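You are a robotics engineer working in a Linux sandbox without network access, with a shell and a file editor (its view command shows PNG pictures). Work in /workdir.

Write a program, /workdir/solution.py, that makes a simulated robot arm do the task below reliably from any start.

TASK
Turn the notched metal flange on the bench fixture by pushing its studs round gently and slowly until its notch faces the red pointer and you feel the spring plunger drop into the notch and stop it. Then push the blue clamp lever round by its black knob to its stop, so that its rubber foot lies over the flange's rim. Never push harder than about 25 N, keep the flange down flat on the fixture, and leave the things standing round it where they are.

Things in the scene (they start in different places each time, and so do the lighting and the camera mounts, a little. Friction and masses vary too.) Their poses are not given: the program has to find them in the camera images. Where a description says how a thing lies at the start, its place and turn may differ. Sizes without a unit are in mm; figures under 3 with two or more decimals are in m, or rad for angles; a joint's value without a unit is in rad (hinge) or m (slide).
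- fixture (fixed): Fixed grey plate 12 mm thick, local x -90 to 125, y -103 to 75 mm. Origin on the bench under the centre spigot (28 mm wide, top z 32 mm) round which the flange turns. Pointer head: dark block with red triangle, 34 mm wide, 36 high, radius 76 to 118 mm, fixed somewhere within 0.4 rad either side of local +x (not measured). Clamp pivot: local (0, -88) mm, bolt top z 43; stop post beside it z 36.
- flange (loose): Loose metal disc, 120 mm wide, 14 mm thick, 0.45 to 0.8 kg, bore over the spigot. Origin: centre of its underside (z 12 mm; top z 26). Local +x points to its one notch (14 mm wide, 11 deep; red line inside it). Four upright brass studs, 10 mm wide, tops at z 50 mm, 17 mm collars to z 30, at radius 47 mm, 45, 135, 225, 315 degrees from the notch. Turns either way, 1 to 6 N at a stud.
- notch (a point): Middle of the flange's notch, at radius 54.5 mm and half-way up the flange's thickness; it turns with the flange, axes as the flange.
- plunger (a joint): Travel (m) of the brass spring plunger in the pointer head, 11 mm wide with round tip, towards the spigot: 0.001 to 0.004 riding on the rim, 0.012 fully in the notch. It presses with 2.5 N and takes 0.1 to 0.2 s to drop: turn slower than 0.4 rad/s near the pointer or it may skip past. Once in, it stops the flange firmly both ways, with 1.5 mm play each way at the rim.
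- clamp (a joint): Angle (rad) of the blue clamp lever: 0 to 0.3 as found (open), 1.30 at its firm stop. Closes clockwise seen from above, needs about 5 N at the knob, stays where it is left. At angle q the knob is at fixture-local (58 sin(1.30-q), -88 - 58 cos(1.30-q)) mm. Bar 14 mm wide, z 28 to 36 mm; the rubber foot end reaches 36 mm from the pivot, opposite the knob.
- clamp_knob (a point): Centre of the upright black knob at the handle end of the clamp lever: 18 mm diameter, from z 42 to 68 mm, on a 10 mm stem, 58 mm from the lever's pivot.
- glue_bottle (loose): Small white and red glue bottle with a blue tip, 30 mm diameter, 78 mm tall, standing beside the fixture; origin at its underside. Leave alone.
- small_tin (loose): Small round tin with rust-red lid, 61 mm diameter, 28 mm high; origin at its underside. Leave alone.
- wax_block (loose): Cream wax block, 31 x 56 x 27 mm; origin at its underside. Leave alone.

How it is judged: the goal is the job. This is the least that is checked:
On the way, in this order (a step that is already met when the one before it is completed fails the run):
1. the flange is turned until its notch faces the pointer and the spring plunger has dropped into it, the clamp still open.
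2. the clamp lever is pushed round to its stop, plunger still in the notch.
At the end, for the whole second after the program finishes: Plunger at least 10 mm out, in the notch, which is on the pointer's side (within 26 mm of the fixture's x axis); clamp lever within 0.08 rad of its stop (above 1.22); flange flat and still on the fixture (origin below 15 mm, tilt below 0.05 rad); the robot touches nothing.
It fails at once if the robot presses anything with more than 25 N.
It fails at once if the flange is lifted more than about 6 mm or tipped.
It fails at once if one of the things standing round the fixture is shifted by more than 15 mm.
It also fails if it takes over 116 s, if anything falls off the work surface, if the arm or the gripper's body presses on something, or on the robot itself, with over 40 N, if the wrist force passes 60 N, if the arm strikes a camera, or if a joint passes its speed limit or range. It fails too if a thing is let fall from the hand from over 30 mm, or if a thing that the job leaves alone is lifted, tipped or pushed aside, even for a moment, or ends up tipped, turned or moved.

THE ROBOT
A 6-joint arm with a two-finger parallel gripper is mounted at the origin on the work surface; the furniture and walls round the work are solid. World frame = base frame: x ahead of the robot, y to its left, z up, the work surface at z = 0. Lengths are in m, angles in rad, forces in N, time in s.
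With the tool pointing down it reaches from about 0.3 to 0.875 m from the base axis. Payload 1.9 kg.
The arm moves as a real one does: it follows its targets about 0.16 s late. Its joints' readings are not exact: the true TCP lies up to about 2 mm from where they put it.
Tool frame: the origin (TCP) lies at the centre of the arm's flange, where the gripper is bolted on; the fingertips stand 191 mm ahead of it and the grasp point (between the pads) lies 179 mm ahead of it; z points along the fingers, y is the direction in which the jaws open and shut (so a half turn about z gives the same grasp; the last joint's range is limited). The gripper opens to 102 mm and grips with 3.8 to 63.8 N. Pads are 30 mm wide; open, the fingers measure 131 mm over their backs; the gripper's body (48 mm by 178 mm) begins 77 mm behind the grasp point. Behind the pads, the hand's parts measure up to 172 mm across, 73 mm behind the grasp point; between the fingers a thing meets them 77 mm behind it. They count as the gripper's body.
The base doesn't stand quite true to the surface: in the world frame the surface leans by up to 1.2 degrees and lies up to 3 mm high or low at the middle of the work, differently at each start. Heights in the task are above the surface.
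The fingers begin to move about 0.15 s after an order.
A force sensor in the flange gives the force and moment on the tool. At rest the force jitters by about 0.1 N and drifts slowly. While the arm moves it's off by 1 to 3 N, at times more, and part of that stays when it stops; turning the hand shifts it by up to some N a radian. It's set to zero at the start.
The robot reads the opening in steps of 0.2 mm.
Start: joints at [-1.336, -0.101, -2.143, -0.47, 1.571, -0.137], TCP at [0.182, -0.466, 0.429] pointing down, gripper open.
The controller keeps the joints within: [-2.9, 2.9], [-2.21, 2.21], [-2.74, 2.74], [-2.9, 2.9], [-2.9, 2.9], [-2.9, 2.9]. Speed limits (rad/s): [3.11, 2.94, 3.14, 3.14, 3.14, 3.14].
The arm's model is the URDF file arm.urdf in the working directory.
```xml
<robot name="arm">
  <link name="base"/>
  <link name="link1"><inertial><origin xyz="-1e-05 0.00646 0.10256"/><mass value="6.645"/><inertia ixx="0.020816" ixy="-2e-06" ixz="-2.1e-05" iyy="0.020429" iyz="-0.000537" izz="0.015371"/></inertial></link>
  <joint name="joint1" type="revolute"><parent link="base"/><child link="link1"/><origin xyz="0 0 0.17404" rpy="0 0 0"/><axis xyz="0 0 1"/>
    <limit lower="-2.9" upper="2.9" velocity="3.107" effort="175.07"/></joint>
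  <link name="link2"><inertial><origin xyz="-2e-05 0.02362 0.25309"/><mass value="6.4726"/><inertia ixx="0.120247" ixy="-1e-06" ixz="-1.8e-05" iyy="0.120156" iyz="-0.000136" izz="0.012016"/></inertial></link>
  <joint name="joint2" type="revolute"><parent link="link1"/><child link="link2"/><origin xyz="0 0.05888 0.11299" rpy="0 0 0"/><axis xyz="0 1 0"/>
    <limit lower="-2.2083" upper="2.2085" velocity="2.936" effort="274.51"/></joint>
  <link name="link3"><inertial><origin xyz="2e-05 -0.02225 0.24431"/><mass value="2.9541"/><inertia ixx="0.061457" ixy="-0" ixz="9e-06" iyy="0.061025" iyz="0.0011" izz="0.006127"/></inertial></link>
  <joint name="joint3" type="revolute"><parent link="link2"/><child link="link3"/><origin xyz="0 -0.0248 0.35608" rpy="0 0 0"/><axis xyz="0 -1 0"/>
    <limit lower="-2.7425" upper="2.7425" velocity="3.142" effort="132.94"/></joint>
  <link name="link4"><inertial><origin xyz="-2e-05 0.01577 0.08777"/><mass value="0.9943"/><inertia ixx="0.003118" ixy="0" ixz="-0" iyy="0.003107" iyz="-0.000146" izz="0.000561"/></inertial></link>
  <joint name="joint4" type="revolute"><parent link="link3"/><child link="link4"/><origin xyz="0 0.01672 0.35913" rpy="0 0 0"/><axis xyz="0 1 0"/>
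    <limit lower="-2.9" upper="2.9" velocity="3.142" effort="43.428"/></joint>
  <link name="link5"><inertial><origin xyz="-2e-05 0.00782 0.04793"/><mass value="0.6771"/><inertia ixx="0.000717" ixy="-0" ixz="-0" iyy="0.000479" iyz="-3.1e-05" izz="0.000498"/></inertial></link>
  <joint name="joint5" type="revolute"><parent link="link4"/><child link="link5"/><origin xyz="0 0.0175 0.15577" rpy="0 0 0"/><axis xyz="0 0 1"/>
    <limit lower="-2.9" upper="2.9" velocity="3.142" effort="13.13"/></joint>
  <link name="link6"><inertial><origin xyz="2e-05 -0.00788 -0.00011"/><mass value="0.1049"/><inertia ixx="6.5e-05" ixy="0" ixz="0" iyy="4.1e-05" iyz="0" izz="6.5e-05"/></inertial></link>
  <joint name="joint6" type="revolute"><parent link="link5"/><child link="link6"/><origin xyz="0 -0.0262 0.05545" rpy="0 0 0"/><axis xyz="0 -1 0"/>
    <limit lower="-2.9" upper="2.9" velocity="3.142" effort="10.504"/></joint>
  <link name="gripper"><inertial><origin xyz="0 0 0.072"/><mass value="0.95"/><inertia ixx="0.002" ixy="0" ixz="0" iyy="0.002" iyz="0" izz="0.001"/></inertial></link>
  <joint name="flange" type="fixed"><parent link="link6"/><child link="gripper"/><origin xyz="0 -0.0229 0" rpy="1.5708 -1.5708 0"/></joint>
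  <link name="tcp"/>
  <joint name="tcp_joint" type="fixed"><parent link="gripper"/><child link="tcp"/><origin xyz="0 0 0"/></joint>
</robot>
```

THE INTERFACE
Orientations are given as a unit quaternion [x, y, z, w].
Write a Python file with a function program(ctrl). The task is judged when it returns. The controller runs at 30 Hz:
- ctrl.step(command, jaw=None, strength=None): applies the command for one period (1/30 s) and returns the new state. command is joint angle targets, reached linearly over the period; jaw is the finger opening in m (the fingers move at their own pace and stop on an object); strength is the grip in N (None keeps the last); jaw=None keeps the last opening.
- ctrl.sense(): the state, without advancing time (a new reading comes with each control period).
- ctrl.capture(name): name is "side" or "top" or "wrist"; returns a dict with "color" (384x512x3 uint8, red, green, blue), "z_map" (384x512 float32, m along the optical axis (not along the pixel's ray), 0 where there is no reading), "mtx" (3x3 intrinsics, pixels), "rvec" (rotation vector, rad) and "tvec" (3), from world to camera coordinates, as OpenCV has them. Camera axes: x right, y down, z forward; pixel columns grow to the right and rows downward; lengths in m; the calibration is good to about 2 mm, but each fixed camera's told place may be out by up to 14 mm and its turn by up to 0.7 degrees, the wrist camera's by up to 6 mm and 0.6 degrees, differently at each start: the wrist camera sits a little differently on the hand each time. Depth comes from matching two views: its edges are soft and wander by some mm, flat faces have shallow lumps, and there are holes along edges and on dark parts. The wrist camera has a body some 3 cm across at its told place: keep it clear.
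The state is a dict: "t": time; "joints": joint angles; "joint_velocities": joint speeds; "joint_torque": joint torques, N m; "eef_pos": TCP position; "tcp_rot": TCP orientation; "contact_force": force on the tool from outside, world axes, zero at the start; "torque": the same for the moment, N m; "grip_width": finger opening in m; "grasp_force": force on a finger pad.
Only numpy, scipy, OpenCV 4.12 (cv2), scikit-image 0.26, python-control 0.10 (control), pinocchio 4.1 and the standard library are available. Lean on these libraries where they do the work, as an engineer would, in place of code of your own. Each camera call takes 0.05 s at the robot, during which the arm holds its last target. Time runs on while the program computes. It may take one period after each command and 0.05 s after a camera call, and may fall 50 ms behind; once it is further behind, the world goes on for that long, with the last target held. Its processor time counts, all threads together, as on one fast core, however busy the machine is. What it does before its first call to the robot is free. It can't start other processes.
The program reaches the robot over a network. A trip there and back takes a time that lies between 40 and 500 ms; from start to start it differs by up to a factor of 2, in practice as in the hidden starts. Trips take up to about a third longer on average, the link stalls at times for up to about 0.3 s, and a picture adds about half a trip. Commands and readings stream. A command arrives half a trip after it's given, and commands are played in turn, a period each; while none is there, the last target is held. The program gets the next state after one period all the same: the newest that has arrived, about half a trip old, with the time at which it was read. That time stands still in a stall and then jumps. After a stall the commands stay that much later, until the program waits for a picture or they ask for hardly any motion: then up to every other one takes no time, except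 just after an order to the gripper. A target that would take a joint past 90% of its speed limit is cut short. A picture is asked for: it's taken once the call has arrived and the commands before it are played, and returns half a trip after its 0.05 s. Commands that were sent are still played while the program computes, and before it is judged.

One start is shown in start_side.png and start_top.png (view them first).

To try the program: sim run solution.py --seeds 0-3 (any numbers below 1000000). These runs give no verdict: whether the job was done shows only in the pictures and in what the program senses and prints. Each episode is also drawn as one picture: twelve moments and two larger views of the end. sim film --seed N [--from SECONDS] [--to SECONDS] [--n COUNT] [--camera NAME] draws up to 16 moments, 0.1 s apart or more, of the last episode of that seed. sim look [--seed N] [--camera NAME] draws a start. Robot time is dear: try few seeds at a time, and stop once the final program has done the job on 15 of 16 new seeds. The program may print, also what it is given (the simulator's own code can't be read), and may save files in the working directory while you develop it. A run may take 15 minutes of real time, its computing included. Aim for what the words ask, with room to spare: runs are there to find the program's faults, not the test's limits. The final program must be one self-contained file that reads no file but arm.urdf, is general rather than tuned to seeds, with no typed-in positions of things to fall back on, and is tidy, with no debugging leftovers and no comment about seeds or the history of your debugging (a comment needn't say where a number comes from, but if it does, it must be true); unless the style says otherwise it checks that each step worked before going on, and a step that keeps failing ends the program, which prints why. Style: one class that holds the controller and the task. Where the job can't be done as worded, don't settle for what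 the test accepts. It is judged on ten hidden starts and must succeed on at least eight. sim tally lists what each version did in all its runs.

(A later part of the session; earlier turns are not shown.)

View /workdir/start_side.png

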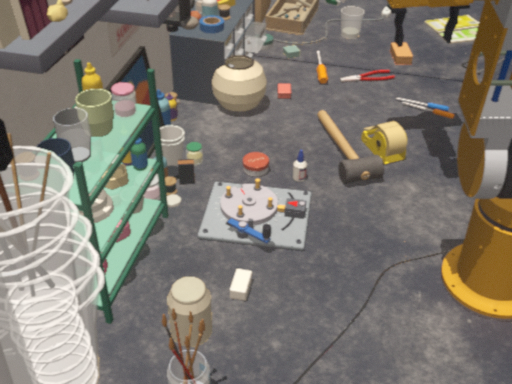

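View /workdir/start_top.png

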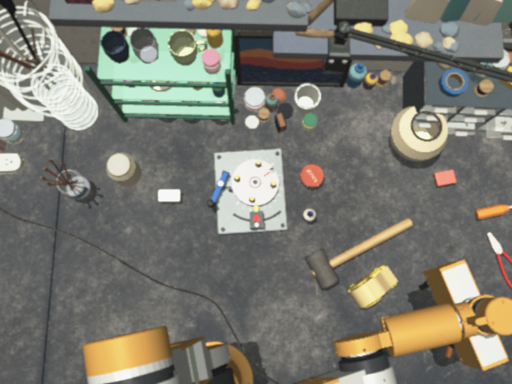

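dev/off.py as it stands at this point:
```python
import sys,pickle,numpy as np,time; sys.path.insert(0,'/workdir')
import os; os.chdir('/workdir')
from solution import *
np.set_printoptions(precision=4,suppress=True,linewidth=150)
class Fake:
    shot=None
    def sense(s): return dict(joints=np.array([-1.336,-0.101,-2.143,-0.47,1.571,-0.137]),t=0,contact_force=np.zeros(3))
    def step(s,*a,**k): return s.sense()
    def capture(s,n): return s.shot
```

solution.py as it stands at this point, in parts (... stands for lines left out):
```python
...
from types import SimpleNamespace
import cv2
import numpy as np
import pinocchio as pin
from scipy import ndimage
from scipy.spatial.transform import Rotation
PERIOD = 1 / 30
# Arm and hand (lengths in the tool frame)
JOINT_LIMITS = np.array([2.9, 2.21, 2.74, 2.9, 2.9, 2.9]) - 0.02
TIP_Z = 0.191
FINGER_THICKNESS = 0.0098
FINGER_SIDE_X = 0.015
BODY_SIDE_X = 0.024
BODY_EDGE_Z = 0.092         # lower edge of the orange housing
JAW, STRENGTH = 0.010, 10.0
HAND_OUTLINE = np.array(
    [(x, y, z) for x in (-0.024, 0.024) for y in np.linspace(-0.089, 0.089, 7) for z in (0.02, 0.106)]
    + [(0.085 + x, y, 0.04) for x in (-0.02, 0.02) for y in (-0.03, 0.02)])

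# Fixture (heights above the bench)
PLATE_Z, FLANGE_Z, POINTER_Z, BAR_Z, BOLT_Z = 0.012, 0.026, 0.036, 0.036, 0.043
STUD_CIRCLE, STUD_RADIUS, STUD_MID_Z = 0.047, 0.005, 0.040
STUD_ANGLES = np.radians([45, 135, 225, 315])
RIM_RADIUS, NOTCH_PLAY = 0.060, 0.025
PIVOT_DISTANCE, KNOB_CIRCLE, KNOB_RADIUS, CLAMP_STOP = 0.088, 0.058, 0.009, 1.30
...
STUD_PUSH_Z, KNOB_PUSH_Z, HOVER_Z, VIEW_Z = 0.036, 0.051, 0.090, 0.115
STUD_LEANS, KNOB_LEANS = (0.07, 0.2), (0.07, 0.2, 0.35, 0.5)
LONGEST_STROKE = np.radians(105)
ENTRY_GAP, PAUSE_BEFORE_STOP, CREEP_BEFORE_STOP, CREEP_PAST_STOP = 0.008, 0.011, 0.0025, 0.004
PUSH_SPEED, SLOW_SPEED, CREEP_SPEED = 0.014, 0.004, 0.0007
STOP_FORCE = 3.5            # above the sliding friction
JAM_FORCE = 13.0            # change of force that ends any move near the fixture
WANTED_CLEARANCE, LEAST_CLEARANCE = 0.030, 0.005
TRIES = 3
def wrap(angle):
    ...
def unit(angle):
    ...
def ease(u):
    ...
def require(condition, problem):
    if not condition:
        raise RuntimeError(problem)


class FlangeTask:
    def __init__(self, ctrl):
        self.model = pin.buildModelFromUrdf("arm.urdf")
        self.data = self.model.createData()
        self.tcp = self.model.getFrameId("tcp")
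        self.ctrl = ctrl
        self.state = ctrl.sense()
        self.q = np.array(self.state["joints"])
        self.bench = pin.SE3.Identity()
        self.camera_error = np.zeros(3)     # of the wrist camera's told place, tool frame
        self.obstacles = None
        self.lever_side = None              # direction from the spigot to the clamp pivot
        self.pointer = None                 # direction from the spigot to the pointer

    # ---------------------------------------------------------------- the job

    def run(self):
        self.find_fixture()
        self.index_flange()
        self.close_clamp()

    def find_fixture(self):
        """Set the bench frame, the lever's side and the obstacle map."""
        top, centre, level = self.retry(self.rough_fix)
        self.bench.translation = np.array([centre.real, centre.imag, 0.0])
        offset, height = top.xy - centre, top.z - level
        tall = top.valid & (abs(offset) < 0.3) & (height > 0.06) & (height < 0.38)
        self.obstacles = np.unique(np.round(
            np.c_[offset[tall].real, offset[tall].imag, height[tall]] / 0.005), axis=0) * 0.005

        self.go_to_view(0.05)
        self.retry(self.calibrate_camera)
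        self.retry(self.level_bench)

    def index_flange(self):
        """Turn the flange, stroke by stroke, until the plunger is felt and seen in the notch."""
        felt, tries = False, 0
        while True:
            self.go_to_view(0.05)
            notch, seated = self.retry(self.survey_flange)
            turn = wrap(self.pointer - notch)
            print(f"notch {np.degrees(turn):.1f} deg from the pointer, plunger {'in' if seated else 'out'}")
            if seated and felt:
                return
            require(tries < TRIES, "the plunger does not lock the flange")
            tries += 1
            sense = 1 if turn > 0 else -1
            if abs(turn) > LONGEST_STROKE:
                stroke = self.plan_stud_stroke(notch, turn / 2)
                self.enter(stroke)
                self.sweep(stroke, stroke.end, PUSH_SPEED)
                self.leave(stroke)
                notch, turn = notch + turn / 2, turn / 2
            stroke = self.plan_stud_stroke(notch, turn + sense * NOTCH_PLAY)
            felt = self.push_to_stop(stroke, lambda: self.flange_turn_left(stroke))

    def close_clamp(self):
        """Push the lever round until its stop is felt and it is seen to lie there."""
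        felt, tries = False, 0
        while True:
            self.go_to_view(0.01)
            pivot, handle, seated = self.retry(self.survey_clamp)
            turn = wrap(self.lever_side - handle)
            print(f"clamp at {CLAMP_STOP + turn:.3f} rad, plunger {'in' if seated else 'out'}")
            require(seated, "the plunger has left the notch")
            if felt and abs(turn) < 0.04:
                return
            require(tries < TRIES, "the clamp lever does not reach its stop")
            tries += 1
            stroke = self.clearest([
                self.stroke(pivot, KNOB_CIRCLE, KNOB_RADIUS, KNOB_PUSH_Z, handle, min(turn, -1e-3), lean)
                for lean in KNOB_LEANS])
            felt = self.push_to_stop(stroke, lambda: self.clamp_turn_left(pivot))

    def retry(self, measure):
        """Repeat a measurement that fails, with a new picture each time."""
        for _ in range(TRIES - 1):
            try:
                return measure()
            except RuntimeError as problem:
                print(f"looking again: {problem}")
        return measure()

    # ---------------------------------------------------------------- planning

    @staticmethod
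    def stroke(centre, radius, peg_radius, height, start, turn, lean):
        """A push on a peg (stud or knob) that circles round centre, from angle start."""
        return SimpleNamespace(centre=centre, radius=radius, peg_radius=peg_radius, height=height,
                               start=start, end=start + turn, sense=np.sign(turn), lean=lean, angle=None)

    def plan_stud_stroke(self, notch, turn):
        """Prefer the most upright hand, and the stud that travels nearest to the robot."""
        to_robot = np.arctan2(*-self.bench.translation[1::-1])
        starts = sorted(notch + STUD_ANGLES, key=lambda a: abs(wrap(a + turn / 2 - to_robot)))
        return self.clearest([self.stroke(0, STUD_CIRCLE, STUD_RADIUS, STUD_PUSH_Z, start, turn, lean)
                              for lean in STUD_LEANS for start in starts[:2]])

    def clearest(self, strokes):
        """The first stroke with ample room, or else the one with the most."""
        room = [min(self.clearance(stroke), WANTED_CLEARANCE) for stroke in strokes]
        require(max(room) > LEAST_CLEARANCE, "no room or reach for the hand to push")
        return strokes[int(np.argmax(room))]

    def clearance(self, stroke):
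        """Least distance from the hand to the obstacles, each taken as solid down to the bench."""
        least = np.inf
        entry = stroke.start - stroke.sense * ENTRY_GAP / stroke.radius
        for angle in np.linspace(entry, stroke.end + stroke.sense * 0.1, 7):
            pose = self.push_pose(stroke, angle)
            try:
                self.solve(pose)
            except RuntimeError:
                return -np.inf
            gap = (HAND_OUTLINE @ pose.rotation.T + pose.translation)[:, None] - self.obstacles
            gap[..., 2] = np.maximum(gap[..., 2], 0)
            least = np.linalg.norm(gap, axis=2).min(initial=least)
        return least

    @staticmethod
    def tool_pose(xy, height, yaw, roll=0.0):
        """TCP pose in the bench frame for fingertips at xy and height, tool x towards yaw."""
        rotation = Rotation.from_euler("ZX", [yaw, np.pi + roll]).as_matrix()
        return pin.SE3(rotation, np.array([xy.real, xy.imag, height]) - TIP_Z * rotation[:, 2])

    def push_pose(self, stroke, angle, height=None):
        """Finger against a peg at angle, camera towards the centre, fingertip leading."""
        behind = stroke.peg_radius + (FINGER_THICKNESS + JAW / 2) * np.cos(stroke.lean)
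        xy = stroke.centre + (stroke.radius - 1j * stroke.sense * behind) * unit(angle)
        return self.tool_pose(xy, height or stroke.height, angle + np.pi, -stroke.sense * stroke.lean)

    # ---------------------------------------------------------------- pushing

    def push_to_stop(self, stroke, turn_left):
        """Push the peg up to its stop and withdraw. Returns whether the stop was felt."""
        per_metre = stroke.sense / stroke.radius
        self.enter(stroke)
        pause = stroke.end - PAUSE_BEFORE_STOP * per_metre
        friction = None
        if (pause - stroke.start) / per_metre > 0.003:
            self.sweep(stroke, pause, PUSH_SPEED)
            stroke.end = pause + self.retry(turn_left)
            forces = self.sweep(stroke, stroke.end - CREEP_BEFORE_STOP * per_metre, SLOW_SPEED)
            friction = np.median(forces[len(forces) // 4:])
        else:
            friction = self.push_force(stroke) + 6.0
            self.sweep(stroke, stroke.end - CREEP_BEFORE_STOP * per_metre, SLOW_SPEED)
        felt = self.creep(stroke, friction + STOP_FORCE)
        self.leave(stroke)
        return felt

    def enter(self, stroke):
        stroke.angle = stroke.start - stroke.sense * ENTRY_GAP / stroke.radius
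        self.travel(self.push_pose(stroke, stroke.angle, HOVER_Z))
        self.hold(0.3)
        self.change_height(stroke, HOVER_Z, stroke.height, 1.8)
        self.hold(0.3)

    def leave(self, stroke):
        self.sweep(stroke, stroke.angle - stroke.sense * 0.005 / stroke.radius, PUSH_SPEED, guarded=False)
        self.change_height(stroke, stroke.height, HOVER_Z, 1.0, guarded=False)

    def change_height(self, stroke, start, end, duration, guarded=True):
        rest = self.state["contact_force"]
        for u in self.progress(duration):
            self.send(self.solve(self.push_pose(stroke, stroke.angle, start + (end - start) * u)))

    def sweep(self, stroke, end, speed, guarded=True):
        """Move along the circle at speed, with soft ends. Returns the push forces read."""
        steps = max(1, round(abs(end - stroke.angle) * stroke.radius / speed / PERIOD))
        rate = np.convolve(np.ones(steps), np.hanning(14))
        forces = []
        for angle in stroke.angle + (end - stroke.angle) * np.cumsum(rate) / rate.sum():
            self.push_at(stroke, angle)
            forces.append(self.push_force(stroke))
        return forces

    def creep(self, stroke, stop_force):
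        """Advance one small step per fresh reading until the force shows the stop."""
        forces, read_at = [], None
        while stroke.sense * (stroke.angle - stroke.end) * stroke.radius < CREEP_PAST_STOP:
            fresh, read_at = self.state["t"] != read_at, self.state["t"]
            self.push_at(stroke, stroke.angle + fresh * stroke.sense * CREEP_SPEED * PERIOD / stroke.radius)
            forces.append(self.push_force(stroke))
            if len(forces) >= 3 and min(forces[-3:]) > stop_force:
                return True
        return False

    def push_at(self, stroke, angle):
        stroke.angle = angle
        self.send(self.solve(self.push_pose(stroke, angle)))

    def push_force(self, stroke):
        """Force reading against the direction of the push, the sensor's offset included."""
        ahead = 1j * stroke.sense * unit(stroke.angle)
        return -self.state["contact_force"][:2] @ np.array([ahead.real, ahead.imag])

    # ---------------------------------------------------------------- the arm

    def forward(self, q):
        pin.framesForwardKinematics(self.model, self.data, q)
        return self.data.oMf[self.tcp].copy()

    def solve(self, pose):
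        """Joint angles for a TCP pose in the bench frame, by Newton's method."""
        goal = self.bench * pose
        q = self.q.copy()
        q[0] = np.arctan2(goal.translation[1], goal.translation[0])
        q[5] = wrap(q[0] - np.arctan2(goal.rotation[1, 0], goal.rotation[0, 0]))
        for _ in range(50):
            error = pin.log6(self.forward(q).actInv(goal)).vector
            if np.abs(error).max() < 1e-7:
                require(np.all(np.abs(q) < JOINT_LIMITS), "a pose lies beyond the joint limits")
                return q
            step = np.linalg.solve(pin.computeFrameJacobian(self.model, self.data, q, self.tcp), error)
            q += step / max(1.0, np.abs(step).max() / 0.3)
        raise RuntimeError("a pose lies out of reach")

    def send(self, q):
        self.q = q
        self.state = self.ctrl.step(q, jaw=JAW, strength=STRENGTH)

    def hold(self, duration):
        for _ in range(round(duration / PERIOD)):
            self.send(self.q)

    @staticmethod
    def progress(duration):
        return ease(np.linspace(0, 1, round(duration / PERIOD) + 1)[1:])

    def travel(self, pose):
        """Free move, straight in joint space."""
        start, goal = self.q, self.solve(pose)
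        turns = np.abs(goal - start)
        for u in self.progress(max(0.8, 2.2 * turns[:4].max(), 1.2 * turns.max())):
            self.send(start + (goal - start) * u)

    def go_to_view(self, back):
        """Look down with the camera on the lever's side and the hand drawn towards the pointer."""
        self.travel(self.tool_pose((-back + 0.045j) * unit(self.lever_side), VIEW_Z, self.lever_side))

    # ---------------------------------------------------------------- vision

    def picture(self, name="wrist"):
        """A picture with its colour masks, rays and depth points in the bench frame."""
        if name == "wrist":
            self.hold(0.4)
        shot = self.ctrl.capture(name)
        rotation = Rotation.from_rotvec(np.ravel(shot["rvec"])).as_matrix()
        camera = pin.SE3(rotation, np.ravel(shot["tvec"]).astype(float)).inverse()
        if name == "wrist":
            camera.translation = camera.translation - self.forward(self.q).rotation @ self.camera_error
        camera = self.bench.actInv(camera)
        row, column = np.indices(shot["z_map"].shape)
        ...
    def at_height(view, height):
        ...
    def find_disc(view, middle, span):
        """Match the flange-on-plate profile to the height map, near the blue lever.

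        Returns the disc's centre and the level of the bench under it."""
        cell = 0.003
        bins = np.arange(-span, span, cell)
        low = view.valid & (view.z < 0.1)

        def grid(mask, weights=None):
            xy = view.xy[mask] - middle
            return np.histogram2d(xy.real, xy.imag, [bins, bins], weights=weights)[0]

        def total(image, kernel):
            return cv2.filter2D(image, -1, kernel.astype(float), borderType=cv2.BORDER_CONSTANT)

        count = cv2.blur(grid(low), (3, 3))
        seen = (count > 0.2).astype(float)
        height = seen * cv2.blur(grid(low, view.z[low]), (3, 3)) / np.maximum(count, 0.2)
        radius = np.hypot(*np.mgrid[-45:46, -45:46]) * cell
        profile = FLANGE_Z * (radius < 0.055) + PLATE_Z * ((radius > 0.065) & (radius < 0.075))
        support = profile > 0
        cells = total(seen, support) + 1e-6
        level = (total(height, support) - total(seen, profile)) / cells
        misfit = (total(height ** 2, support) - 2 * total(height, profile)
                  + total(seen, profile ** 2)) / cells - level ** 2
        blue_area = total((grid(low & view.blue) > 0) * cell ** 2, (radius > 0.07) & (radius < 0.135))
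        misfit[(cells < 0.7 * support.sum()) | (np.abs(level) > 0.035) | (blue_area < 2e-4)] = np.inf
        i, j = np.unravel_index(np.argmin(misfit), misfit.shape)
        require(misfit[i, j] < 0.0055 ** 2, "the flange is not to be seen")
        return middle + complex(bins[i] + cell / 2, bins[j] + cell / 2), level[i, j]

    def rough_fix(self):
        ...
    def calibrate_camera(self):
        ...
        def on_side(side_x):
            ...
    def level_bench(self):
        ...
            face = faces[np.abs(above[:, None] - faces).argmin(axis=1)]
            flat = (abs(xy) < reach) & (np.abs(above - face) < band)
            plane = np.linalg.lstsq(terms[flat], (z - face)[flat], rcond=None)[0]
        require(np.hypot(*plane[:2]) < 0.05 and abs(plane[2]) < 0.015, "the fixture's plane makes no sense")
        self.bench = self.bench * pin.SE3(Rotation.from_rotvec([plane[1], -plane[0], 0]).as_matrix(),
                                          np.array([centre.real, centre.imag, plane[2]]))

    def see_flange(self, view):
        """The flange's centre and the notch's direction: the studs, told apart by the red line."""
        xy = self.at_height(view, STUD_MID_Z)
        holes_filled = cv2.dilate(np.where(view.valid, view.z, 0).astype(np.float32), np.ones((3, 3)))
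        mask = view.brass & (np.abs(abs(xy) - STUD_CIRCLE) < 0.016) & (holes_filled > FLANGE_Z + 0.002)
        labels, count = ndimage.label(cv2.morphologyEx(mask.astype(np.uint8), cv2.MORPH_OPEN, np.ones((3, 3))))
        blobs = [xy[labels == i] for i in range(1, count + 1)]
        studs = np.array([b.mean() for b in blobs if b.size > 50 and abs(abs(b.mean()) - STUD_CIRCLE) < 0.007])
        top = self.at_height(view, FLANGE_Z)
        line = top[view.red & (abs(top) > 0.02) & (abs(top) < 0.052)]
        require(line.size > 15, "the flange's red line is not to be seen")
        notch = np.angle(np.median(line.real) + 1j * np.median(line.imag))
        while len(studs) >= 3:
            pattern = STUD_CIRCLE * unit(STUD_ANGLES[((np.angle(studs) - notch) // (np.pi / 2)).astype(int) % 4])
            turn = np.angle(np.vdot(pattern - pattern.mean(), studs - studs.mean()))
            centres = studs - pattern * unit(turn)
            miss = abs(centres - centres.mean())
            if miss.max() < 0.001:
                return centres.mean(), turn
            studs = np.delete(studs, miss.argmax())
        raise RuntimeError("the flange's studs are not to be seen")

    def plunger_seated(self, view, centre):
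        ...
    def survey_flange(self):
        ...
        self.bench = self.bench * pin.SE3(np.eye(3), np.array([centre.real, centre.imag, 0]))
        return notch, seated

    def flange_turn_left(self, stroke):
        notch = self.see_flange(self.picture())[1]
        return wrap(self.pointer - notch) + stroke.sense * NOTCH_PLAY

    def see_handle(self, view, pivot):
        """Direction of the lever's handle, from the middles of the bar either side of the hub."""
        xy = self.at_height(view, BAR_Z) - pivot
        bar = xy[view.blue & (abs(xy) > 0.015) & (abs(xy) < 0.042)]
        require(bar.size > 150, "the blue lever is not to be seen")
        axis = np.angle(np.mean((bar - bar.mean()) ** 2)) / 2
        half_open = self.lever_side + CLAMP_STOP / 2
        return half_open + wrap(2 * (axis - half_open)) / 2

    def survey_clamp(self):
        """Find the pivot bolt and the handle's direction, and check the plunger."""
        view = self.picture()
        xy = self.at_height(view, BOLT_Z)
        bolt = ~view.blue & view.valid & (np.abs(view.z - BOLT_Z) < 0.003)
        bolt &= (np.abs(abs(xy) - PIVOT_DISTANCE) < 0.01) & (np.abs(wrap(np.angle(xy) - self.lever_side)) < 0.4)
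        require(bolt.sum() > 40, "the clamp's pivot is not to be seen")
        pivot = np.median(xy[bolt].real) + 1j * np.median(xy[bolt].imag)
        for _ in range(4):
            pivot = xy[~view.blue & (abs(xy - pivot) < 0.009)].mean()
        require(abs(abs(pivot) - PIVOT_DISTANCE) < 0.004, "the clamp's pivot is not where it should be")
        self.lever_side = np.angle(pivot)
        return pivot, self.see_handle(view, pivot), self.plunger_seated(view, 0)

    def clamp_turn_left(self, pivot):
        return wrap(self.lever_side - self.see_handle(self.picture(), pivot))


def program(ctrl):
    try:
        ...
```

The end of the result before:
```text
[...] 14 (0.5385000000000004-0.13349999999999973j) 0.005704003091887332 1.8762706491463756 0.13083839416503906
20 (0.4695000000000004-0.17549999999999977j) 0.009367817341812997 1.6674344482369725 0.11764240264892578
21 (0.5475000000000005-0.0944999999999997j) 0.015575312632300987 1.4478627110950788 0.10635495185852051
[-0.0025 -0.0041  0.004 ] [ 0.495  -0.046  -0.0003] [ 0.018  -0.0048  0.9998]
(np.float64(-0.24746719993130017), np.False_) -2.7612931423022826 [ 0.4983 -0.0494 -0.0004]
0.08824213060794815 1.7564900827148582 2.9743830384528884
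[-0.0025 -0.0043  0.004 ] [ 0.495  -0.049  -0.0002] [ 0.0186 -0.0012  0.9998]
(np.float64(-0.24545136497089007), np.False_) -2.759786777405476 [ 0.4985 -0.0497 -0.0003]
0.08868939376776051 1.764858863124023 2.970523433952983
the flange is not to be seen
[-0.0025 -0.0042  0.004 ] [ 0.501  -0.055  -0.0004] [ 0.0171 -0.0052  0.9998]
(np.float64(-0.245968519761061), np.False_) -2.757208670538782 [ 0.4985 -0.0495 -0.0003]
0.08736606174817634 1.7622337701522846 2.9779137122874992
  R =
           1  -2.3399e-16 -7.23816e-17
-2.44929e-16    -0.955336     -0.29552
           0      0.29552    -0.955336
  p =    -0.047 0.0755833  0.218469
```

```bash
cd /workdir; sed -i 's/(radius < 0.055) + PLATE_Z \* ((radius > 0.065)/(radius < 0.058) + PLATE_Z * ((radius > 0.062)/' solution.py
cat > dev/touch.py <<'E'
def extra(T,r):
    r.tag='touch'; yaw=0.
    T.travel(T.tool_pose(0j,.09,yaw)); T.travel(T.tool_pose(0j,.038,yaw)); T.hold(1); f0=T.state['contact_force'][2]; z=.038
    while T.state['contact_force'][2]-f0<1.5 and z>.027: z-=.0006/30; T.send(T.solve(T.tool_pose(0j,z,yaw)))
    print('touch z',T.bench.actInv(T.forward(T.state['joints'])).translation[2]-TIP_Z); T.travel(T.tool_pose(0j,.06,yaw))
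E
EXTRA=dev/touch.py dev/mk.sh 1
cat > dev/plot.py <<'E'
from off import *
import cv2
def plot(s):
    log,pics=pickle.load(open(f'dev/r{s}.pkl','rb')); T=FlangeTask(Fake())
    W,H=1700,420; im=np.full((H,W,3),255,np.uint8); t1=log[-1][2]['t']; X=lambda t:int(t/t1*(W-1)); Y=lambda f:int(H-100-f*15)
    for f in range(-5,21,5): cv2.line(im,(0,Y(f)),(W,Y(f)),(210,)*3); cv2.putText(im,str(f),(0,Y(f)),0,.4,0)
    for t in range(0,int(t1),5): cv2.putText(im,str(t),(X(t),H-5),0,.4,0)
    rows=[];last=None
    for tag,q,st,S in log:
        F=st['contact_force']; a=1j*S['sense']*unit(S['angle']) if S and S['angle'] is not None else 1
        f=complex(*F[:2])/a
        rows.append((st['t'],-f.real,f.imag,F[2],st['grip_width']*1e3,st['grasp_force']))
        if tag!=last: cv2.line(im,(X(st['t']),0),(X(st['t']),H),(230,220,200)); cv2.putText(im,tag.split('/')[-1][:3],(X(st['t']),12+12*(len(rows)%3)),0,.35,0); last=tag
    r=np.array(rows)
    for k,col in zip(range(1,6),[(0,0,255),(0,170,0),(255,0,0),(0,0,0),(200,0,200)]):
        cv2.polylines(im,[np.array([(X(a),Y(b)) for a,b in r[:,[0,k]]])],False,col,1,cv2.LINE_AA)
    return im
cv2.imwrite('dev/v.png',np.vstack([plot(s) for s in sys.argv[1:]]))
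E
cd dev; python plot.py 1
```

View /workdir/dev/v.png

```text
seed 1: ran (107.55 s, 0.57 s of it while the program computed)
  peaks (forces smoothed over 0.04 s; joint_speed as a share of its limit): {'wrist_N': 14.8, 'joint_speed': 0.49}
  printed:
      [3.5] calibrate_camera [-2.8 -4.1  3.9]
      [4.4] level_bench [ 4.99e-01 -5.00e-02 -4.00e-04]
    notch -144.1 deg from the pointer, plunger out
      clearance 56
      [10.5] enter (np.float64(3.68), np.float64(2.42), 0.07)
      clearance 58
      [22.0] enter (np.float64(3.99), np.float64(2.71), 0.07)
      [26.8] flange_turn_left 11.18
      [33.8] creep (True, 'past end mm', np.float64(0.18))
    notch 1.4 deg from the pointer, plunger out
      clearance 57
      [45.2] enter (np.float64(2.71), np.float64(2.76), 0.07)
      [56.8] creep (True, 'past end mm', np.float64(3.89))
    notch -1.3 deg from the pointer, plunger in
    clamp at 0.080 rad, plunger in
      clearance 70
      [69.2] enter (np.float64(2.97), np.float64(1.75), 0.07)
      [74.9] clamp_turn_left 13.36
      [83.0] creep (True, 'past end mm', np.float64(0.65))
    clamp at 1.294 rad, plunger in
    done
    touch z 0.03149556173227008
seed 1 drawn, picture: /workdir/pics/film_7_1.png
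1 run
```

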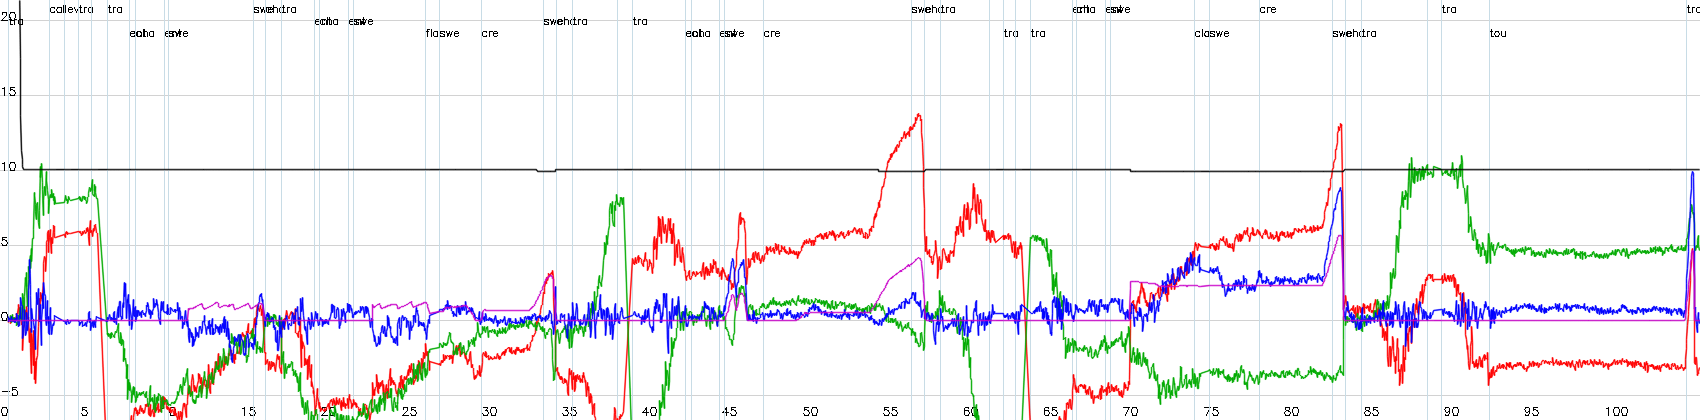

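```bash
cd /workdir/dev; cat > show.py <<'E'
from off import *
def restore(c):
    f=Fake(); T=FlangeTask(f); f.shot=c; T.q=c['q']; T.bench=pin.SE3(c['bench']); T.camera_error=c['err'].copy(); T.lever_side=c['side']; T.pointer=c['pointer']; return T
def ortho(T,c,h=.024,span=.1,n=500):
    v=T.picture(); g=np.linspace(-span,span,n); X,Y=np.meshgrid(g,-g); w=(X+1j*Y)*unit(T.pointer or 0)
    xy=T.at_height(v,h); src=np.float32([[0,0],[511,0],[0,383],[511,383]]); d=np.array([xy[int(b),int(a)] for a,b in src])*unit(-(T.pointer or 0))
    dst=np.float32(np.c_[(d.real+span),(span-d.imag)]/(2*span)*(n-1))
    return cv2.warpPerspective(c['color'][...,::-1].copy(),cv2.getPerspectiveTransform(src,dst),(n,n),flags=cv2.INTER_CUBIC)
if __name__=='__main__':
    log,pics=pickle.load(open(f'dev/r{sys.argv[1]}.pkl','rb')); ims=[]
    for c in pics[3:]:
        T=restore(c); ims.append(ortho(T,c))
        if T.pointer is not None:
            v=T.picture(); xy=T.at_height(v,.022)*unit(-T.pointer); m=v.brass&(abs(xy.imag)<.003)&(xy.real>.044)&(xy.real<.072)
            if m.sum(): print(m.sum(),np.percentile(xy.real[m],[0,3,50]),np.percentile(v.z[m],[5,50,95]))
    while len(ims)%4: ims.append(ims[0]*0)
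    cv2.imwrite('dev/v.png',np.vstack([np.hstack(ims[i:i+4]) for i in range(0,len(ims),4)]))
E
python show.py 1
```

View /workdir/dev/v.png

View /workdir/pics/film_7_1.png

```text
167 [0.0521 0.0522 0.0622] [0.0228 0.0244 0.0257]
173 [0.0521 0.0522 0.0622] [0.0232 0.0244 0.0255]
176 [0.0498 0.0507 0.0612] [0.0228 0.0243 0.0254]
160 [0.05   0.0507 0.061 ] [0.0234 0.0247 0.0255]
```

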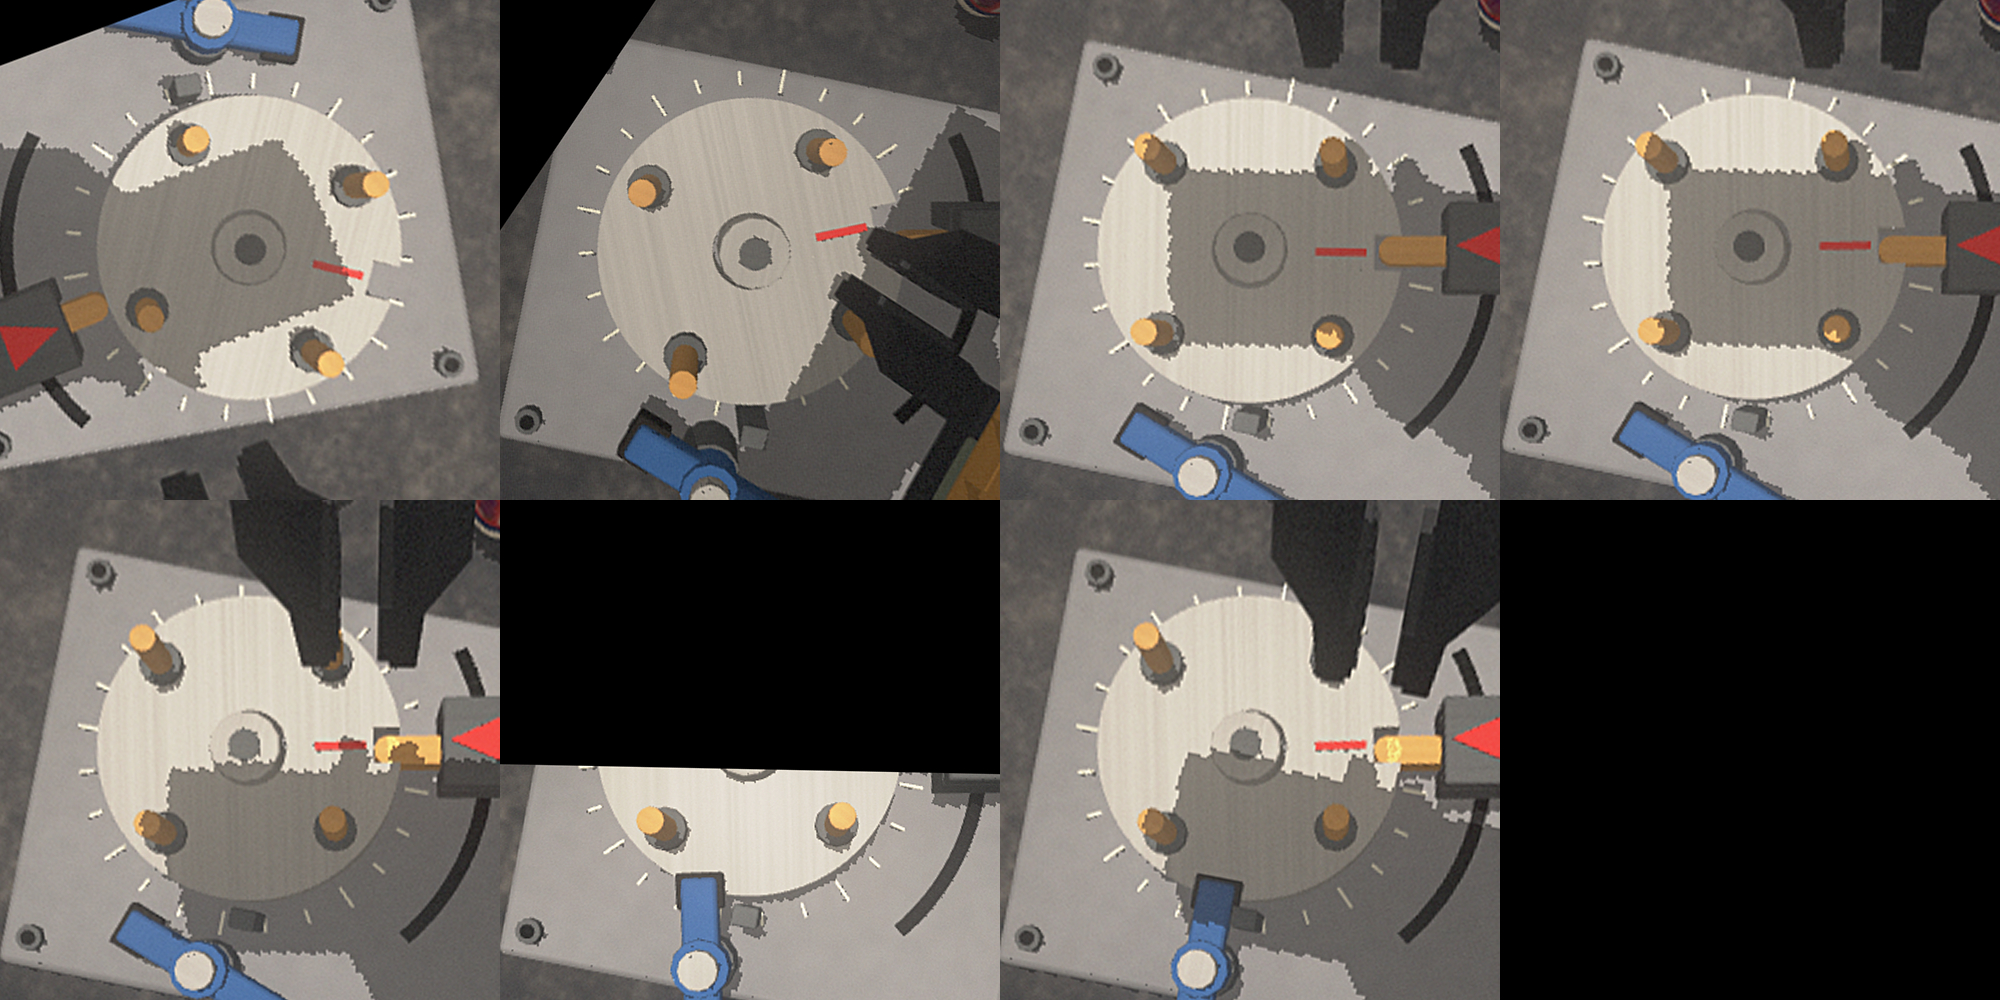

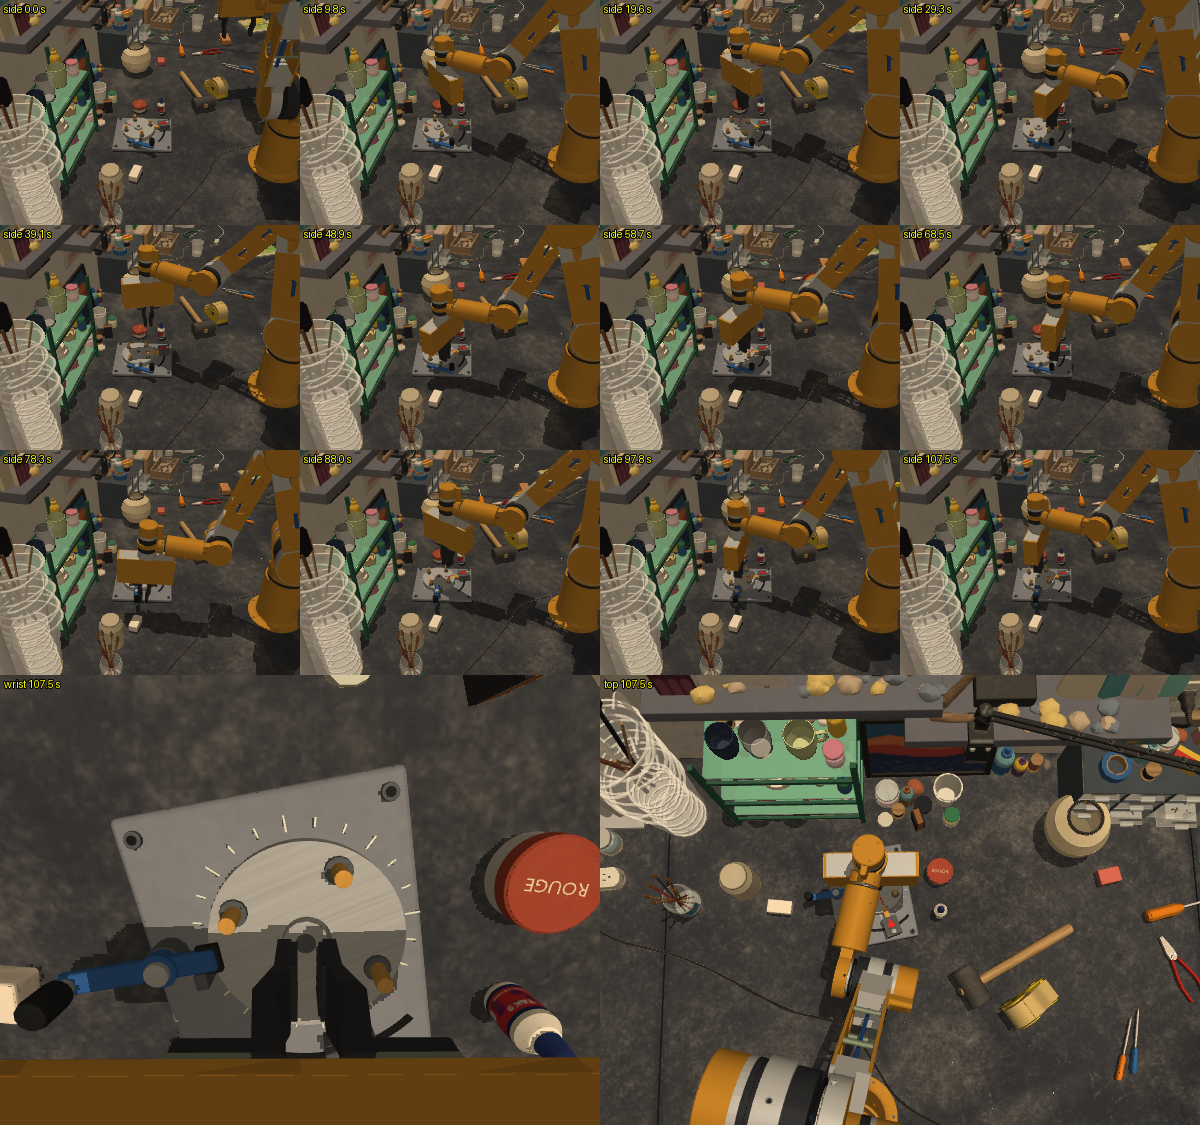

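```bash
cd /workdir; python - <<'E'
import re
s=open('solution.py').read()
def sub(a,b):
    global s
    assert s.count(a)==1,(s.count(a),a); s=s.replace(a,b)
def between(a,b,new):
    global s
    i=s.index(a); j=s.index(b,i); s=s[:i]+new+s[j:]
between("JAW, STRENGTH","def wrap",'''JAW, STRENGTH = 0.002, 30.0
HAND_OUTLINE = np.array(    # points on the gripper's body, the wrist and the camera
    [(x, y, z) for x in (-0.024, 0.024) for y in np.linspace(-0.089, 0.089, 7) for z in (0.02, 0.106)]
    + [(-0.045, 0, 0)] + [(x, y, 0.04) for x in (0.065, 0.105) for y in (-0.03, 0.02)])

# Fixture (heights above the bench)
PLATE_Z, FLANGE_Z, SPIGOT_Z, POINTER_Z, BAR_Z, BOLT_Z = 0.012, 0.026, 0.032, 0.036, 0.036, 0.043
STUD_CIRCLE, STUD_MID_Z = 0.047, 0.040
STUD_ANGLES = np.radians([45, 135, 225, 315])
NOTCH_WALL_RADIUS, NOTCH_PLAY = 0.058, 0.025
PLUNGER_HOME = 0.0625       # radius of the plunger's tip at no travel
PIVOT_DISTANCE, CLAMP_STOP = 0.088, 1.30

# The pegs that are pushed. height is that of the fingers' lowest edge, which with the
# inset towards the centre keeps them clear of the stop post and the pointer head.
STUD = SimpleNamespace(circle=STUD_CIRCLE, radius=0.005, height=0.039, inset=0.005, leans=(0.07, 0.2))
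KNOB = SimpleNamespace(circle=0.058, radius=0.009, height=0.047, inset=0.0, leans=(0.07, 0.2, 0.35, 0.5))

# Pushing (distances and speeds along the peg's circle)
HOVER_Z, VIEW_Z = 0.090, 0.115
LONGEST_STROKE = np.radians(105)
ENTRY_GAP, PAUSE_BEFORE_STOP, CREEP_BEFORE_STOP, CREEP_PAST_STOP = 0.008, 0.011, 0.0025, 0.006
PUSH_SPEED, SLOW_SPEED, CREEP_SPEED = 0.014, 0.004, 0.0007
MOST_FRICTION = 6.5         # assumed where a push is too short to measure it
STOP_FORCE = 2.5            # on top of the friction
TOUCH_FORCE, JAM_FORCE = 2.0, 13.0      # on the fingers: while coming down, while pushing
WRIST_GUARD = 16.0          # change of the wrist force within one move
WANTED_CLEARANCE, LEAST_CLEARANCE = 0.030, 0.005
TRIES = 3


''')
sub('''        self.retry(self.level_bench)
''','''        self.retry(self.level_bench)
        self.go_to_view(0.05)
        self.retry(self.find_spigot_and_pointer)
''')
sub('"""Set the bench frame, the lever\'s side and the obstacle map."""','"""Set the bench frame, the directions of lever and pointer, and the obstacle map."""')
between("    def index_flange","    def retry",'''    def index_flange(self):
        """Turn the flange until the plunger is felt to stop it and is seen in the notch."""
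        notch, travel = self.retry(self.survey_flange)
        for _ in range(TRIES):
            turn = wrap(self.pointer - notch)
            if abs(turn) > LONGEST_STROKE:
                if not self.push_part_way(self.plan_stud_stroke(notch, turn / 2)):
                    self.go_to_view(0.05)
                    notch, travel = self.retry(self.survey_flange)
                    continue
                notch, turn = notch + turn / 2, turn / 2
            stroke = self.plan_stud_stroke(notch, turn + np.copysign(NOTCH_PLAY, turn))
            felt = self.push_to_stop(stroke, lambda: self.flange_turn_left(stroke))
            self.go_to_view(0.05)
            notch, travel = self.retry(self.survey_flange)
            if felt and travel > 0.010 and abs(wrap(self.pointer - notch)) < 4 * NOTCH_PLAY:
                return
        raise RuntimeError("the plunger does not lock the flange")

    def close_clamp(self):
        """Push the lever round until its stop is felt and it is seen to lie there."""
        self.go_to_view(0.01)
        pivot, handle, travel = self.retry(self.survey_clamp)
        for _ in range(TRIES):
            turn = min(wrap(self.lever_side - handle), -1e-3)
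            stroke = self.clearest([self.stroke(KNOB, pivot, handle, turn, lean) for lean in KNOB.leans])
            felt = self.push_to_stop(stroke, lambda: self.clamp_turn_left(pivot))
            self.go_to_view(0.01)
            pivot, handle, travel = self.retry(self.survey_clamp)
            require(travel > 0.009, "the plunger has left the notch")
            if felt and abs(wrap(self.lever_side - handle)) < 0.04:
                return
        raise RuntimeError("the clamp lever does not reach its stop")

''')
between("    @staticmethod\n    def stroke","    def plan_stud",'''    @staticmethod
    def stroke(peg, centre, start, turn, lean):
        """A push on a peg that circles round centre. angle follows the commanded position."""
        per_metre = np.sign(turn) / peg.circle
        return SimpleNamespace(peg=peg, centre=centre, start=start, end=start + turn, lean=lean,
                               sense=np.sign(turn), per_metre=per_metre, angle=start - ENTRY_GAP * per_metre)

''')
sub('''[self.stroke(0, STUD_CIRCLE, STUD_RADIUS, STUD_PUSH_Z, start, turn, lean)
                              for lean in STUD_LEANS for start in starts[:2]])''','''[self.stroke(STUD, 0, start, turn, lean)
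                              for lean in STUD.leans for start in starts[:2]])''')
sub('''        entry = stroke.start - stroke.sense * ENTRY_GAP / stroke.radius
        for angle in np.linspace(entry, stroke.end + stroke.sense * 0.1, 7):''','''        for angle in np.linspace(stroke.angle, stroke.end + CREEP_PAST_STOP * stroke.per_metre, 7):''')
between("    def push_pose","    # ---------------------------------------------------------------- the arm",'''    def push_pose(self, stroke, angle, hover=0.0):
        """Fingertip leading against a peg at angle, camera towards the centre; hover runs 0 to 1."""
        peg, half = stroke.peg, FINGER_THICKNESS + JAW / 2
        behind = peg.radius + half * np.cos(stroke.lean)
        xy = stroke.centre + (peg.circle - peg.inset - 1j * stroke.sense * behind) * unit(angle)
        height = peg.height + hover * (HOVER_Z - peg.height) + half * np.sin(stroke.lean)
        return self.tool_pose(xy, height, angle + np.pi, -stroke.sense * stroke.lean)

    # ---------------------------------------------------------------- pushing

    def push_part_way(self, stroke):
        """Push the peg through the stroke and withdraw. Returns whether nothing was in the way."""
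        if not self.enter(stroke):
            return False
        free = self.sweep(stroke, stroke.end, PUSH_SPEED, JAM_FORCE) is not None
        self.leave(stroke)
        return free

    def push_to_stop(self, stroke, turn_left):
        """Push the peg up to its stop and withdraw. Returns whether the stop was felt."""
        if not self.enter(stroke):
            return False
        friction = self.approach_stop(stroke, turn_left)
        felt = friction is not None and self.creep(stroke, friction + STOP_FORCE)
        self.leave(stroke)
        return felt

    def approach_stop(self, stroke, turn_left):
        """Bring the peg just short of its stop. Returns the friction, or None after a jam.

        A picture taken on the way, with the finger on the peg, says how far the stop still is."""
        friction = MOST_FRICTION
        pause = stroke.end - PAUSE_BEFORE_STOP * stroke.per_metre
        if (pause - stroke.start) / stroke.per_metre > 0.01:
            forces = self.sweep(stroke, pause, PUSH_SPEED, JAM_FORCE)
            if forces is None:
                return None
            friction = np.percentile(forces[-45:], 75)
            stroke.end = pause + self.retry(turn_left)
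        near = stroke.end - CREEP_BEFORE_STOP * stroke.per_metre
        return None if self.sweep(stroke, near, SLOW_SPEED, friction + 2 * STOP_FORCE) is None else friction

    def enter(self, stroke):
        """Lower the fingers behind the peg. On a touch, go back up and return False."""
        self.travel(self.push_pose(stroke, stroke.angle, 1.0))
        self.hold(0.3)
        rest = self.state["contact_force"]
        for hover in np.r_[1 - self.progress(2.0), np.zeros(12)]:
            self.send(self.solve(self.push_pose(stroke, stroke.angle, hover)))
            if self.overloaded(TOUCH_FORCE, rest):
                self.rise(stroke, hover)
                return False
        return True

    def leave(self, stroke):
        start = stroke.angle
        for u in self.progress(0.6):
            self.push_at(stroke, start - 0.005 * u * stroke.per_metre)
        self.rise(stroke, 0.0)

    def rise(self, stroke, hover):
        for u in self.progress(1.0):
            self.send(self.solve(self.push_pose(stroke, stroke.angle, hover + (1 - hover) * u)))

    def sweep(self, stroke, end, speed, limit):
        """Move along the circle, with soft ends. Returns the finger forces, or None on overload."""
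        steps = max(1, round(abs((end - stroke.angle) / stroke.per_metre) / speed / PERIOD))
        rate = np.convolve(np.ones(steps), np.hanning(14))
        rest, forces = self.state["contact_force"], []
        for angle in stroke.angle + (end - stroke.angle) * np.cumsum(rate) / rate.sum():
            self.push_at(stroke, angle)
            forces.append(self.finger_force())
            if self.overloaded(limit, rest):
                return None
        return forces

    def creep(self, stroke, stop_force):
        """Advance until the force shows the stop, pausing whenever the readings do."""
        rest, read_at = self.state["contact_force"], None
        while (stroke.angle - stroke.end) / stroke.per_metre < CREEP_PAST_STOP:
            fresh, read_at = self.state["t"] != read_at, self.state["t"]
            self.push_at(stroke, stroke.angle + fresh * CREEP_SPEED * PERIOD * stroke.per_metre)
            wrist = np.linalg.norm(self.state["contact_force"] - rest)
            if max(self.finger_force(), wrist - STOP_FORCE) > stop_force:
                print(f"stop felt at {self.finger_force():.1f} N")
                return True
        print("no stop felt")
        return False

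    def push_at(self, stroke, angle):
        stroke.angle = angle
        self.send(self.solve(self.push_pose(stroke, angle)))

    def finger_force(self):
        """Load on the pushing finger: the gripper reports the mean of its two fingers."""
        return 2 * self.state["grasp_force"]

    def overloaded(self, limit, rest):
        wrist = np.linalg.norm(self.state["contact_force"] - rest)
        over = self.finger_force() > limit or wrist > WRIST_GUARD
        if over:
            print(f"unexpected contact: {self.finger_force():.1f} N on the fingers, {wrist:.1f} N at the wrist")
        return over

''')
between("    def go_to_view","    # ---------------------------------------------------------------- vision",'''    def go_to_view(self, back):
        """Look down, the camera on the lever's side and the hand drawn towards the pointer.

        A large turn of the hand is made only there, where the camera has room to swing."""
        xy = (-back + 0.045j) * unit(self.lever_side)
        axis = self.forward(self.q).rotation[:, 0]
        yaw = np.arctan2(axis[1], axis[0])
        if abs(wrap(self.lever_side - yaw)) > 2.0:
            self.travel(self.tool_pose(xy, VIEW_Z, yaw))
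        self.travel(self.tool_pose(xy, VIEW_Z, self.lever_side))

''')
between("    def see_flange","    def see_handle",'''    def see_spigot(self, view):
        xy, centre = self.at_height(view, SPIGOT_Z), 0
        for reach in (0.024, 0.018):
            top = view.valid & (abs(xy - centre) < reach) & (np.abs(view.z - SPIGOT_Z) < 0.0025)
            require(top.sum() > 300, "the spigot is not to be seen")
            centre = xy[ndimage.binary_fill_holes(top)].mean()
        return centre

    def find_spigot_and_pointer(self):
        """Centre the bench frame on the spigot and take the red triangle's direction from it."""
        view = self.picture()
        spigot = self.see_spigot(view)
        xy = self.at_height(view, POINTER_Z) - spigot
        head = (abs(xy) > 0.076) & (abs(xy) < 0.118) & (np.abs(wrap(np.angle(1j * xy) - self.lever_side - np.pi)) < 0.9)
        triangle = ndimage.binary_fill_holes(head & view.red & (np.abs(view.z - POINTER_Z) < 0.005))
        require(triangle.sum() > 60, "the red pointer is not to be seen")
        self.pointer = np.angle(xy[triangle].mean())
        self.bench = self.bench * pin.SE3(np.eye(3), np.array([spigot.real, spigot.imag, 0]))

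    def see_studs(self, view, notch):
        """Fit the studs, given the notch's rough direction. Returns the flange's centre and angle."""
        xy = self.at_height(view, STUD_MID_Z)
        height = cv2.dilate(np.where(view.valid, view.z, 0).astype(np.float32), np.ones((3, 3)))
        mask = view.brass & (np.abs(abs(xy) - STUD_CIRCLE) < 0.016) & (height > FLANGE_Z + 0.002)
        labels, count = ndimage.label(ndimage.binary_opening(mask, np.ones((3, 3))))
        blobs = [xy[labels == i] for i in range(1, count + 1)]
        studs = np.array([b.mean() for b in blobs if b.size > 50 and abs(abs(b.mean()) - STUD_CIRCLE) < 0.006])
        while len(studs) >= 3:
            quadrants = ((np.angle(studs) - notch) // (np.pi / 2)).astype(int) % 4
            pattern = STUD_CIRCLE * unit(STUD_ANGLES[quadrants])
            angle = np.angle(np.vdot(pattern - pattern.mean(), studs - studs.mean()))
            centres = studs - pattern * unit(angle)
            miss = abs(centres - centres.mean())
            if miss.max() < (0.001 if len(studs) > 3 else 0.002):
                return centres.mean(), angle
            studs = np.delete(studs, miss.argmax())
        raise RuntimeError("the flange's studs are not to be seen")

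    def see_plunger(self, view, spigot):
        """The plunger's travel, from how near its brass tip is to the spigot."""
        xy = (self.at_height(view, FLANGE_Z - 0.005) - spigot) * unit(-self.pointer)
        lane = (np.abs(xy.imag) < 0.003) & (xy.real > 0.044) & (xy.real < 0.072)
        plunger = lane & view.brass & (view.z < FLANGE_Z + 0.002)
        return PLUNGER_HOME - np.percentile(xy.real[plunger], 2) if plunger.sum() > 20 else 0.0

    def survey_flange(self):
        """The notch's direction, from the red line and the studs, and the plunger's travel."""
        view = self.picture()
        xy = self.at_height(view, FLANGE_Z)
        line = xy[view.red & (abs(xy) > 0.02) & (abs(xy) < 0.05)]
        require(line.size > 15, "the flange's red line is not to be seen")
        notch = self.see_studs(view, np.angle(line.mean()))[1]
        travel = self.see_plunger(view, self.see_spigot(view))
        print(f"notch {np.degrees(wrap(notch - self.pointer)):.1f} deg from the pointer, "
              f"plunger out {1000 * travel:.1f} mm")
        return notch, travel

    def flange_turn_left(self, stroke):
        """Turn until the notch's wall meets the plunger, allowing for the play in the bore."""
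        centre, angle = self.see_studs(self.picture(), self.pointer + stroke.angle - stroke.end)
        notch = np.angle(centre + NOTCH_WALL_RADIUS * unit(angle))
        return wrap(self.pointer - notch) + stroke.sense * NOTCH_PLAY

''')
sub("(np.abs(wrap(np.angle(1j * xy) - self.lever_side - np.pi)) < 0.9)","(np.abs(np.angle(xy / 1j / unit(self.lever_side))) < 0.9)")
sub('"""Direction of the lever\'s handle, from the middles of the bar either side of the hub."""','"""Direction of the lever\'s handle: the long axis of the blue bar."""')
sub('"""Find the pivot bolt and the handle\'s direction, and check the plunger."""','"""The pivot bolt\'s place, the handle\'s direction and the plunger\'s travel."""')
between("        require(abs(abs(pivot) - PIVOT","    def clamp_turn_left",'''        spigot = self.see_spigot(view)
        require(abs(abs(pivot - spigot) - PIVOT_DISTANCE) < 0.004, "the clamp's pivot is not where it should be")
        self.lever_side = np.angle(pivot - spigot)
        handle, travel = self.see_handle(view, pivot), self.see_plunger(view, spigot)
        print(f"clamp at {CLAMP_STOP + wrap(self.lever_side - handle):.3f} rad, plunger out {1000 * travel:.1f} mm")
        return pivot, handle, travel

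''')
open('solution.py','w').write(s)
m=open('dev/mk.sh').read()
m=m.replace("'change_height'","'rise'").replace("*a[0].sense*a[0].radius*1e3","/a[0].per_metre*1e3").replace("(round(a[0].start,2),round(a[0].end,2),a[0].lean)","'%.2f %.2f %.2f'%(a[0].start,a[0].end,a[0].lean)")
open('dev/mk.sh','w').write(m)
p=open('dev/plot.py').read().replace("st['grip_width']*1e3,st['grasp_force']","st['grip_width']*1e3,2*st['grasp_force']"); open('dev/plot.py','w').write(p)
E
cd dev; python - <<'E'
from show import *
log,pics=pickle.load(open('dev/r1.pkl','rb'))
for c in pics[3:]:
    T=restore(c); v=T.picture()
    try:
        sp=T.see_spigot(v); print(np.round(1e3*(sp+complex(*T.bench.translation[:2])),2), T.pointer and T.see_plunger(v,sp))
        T.find_spigot_and_pointer(); print('   ',T.pointer); T.survey_flange(); T.survey_clamp(); print('   ',T.lever_side)
    except RuntimeError as e: print(e)
E
```

```text
(496.27-49.29j) None
    -2.7569779860485566
notch 143.8 deg from the pointer, plunger out 3.4 mm
clamp at 0.009 rad, plunger out 3.4 mm
    1.7471761528094922
(498.01-50.29j) 0.0
    -2.715706534583416
notch 9.5 deg from the pointer, plunger out 2.7 mm
clamp at 0.072 rad, plunger out 2.7 mm
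    1.7531107073690082
(496.47-49.26j) 0.012286277236359867
    -2.757113879482612
notch -1.5 deg from the pointer, plunger out 12.3 mm
clamp at 0.018 rad, plunger out 12.3 mm
    1.7491824802197173
(496.63-49.02j) 0.011934092524914085
    -2.7558054959075164
notch 0.5 deg from the pointer, plunger out 11.9 mm
clamp at 0.023 rad, plunger out 11.9 mm
    1.7514351314628667
(496.98-49.21j) 0.011514486333083239
    -2.752595156719459
notch 0.4 deg from the pointer, plunger out 11.5 mm
clamp at 0.082 rad, plunger out 11.5 mm
    1.7528548390666376
the spigot is not to be seen
(497.23-48.97j) 0.011239610297732065
    -2.7515518673779162
notch 0.4 deg from the pointer, plunger out 11.4 mm
clamp at 1.299 rad, plunger out 11.4 mm
    1.7546770089270216
```

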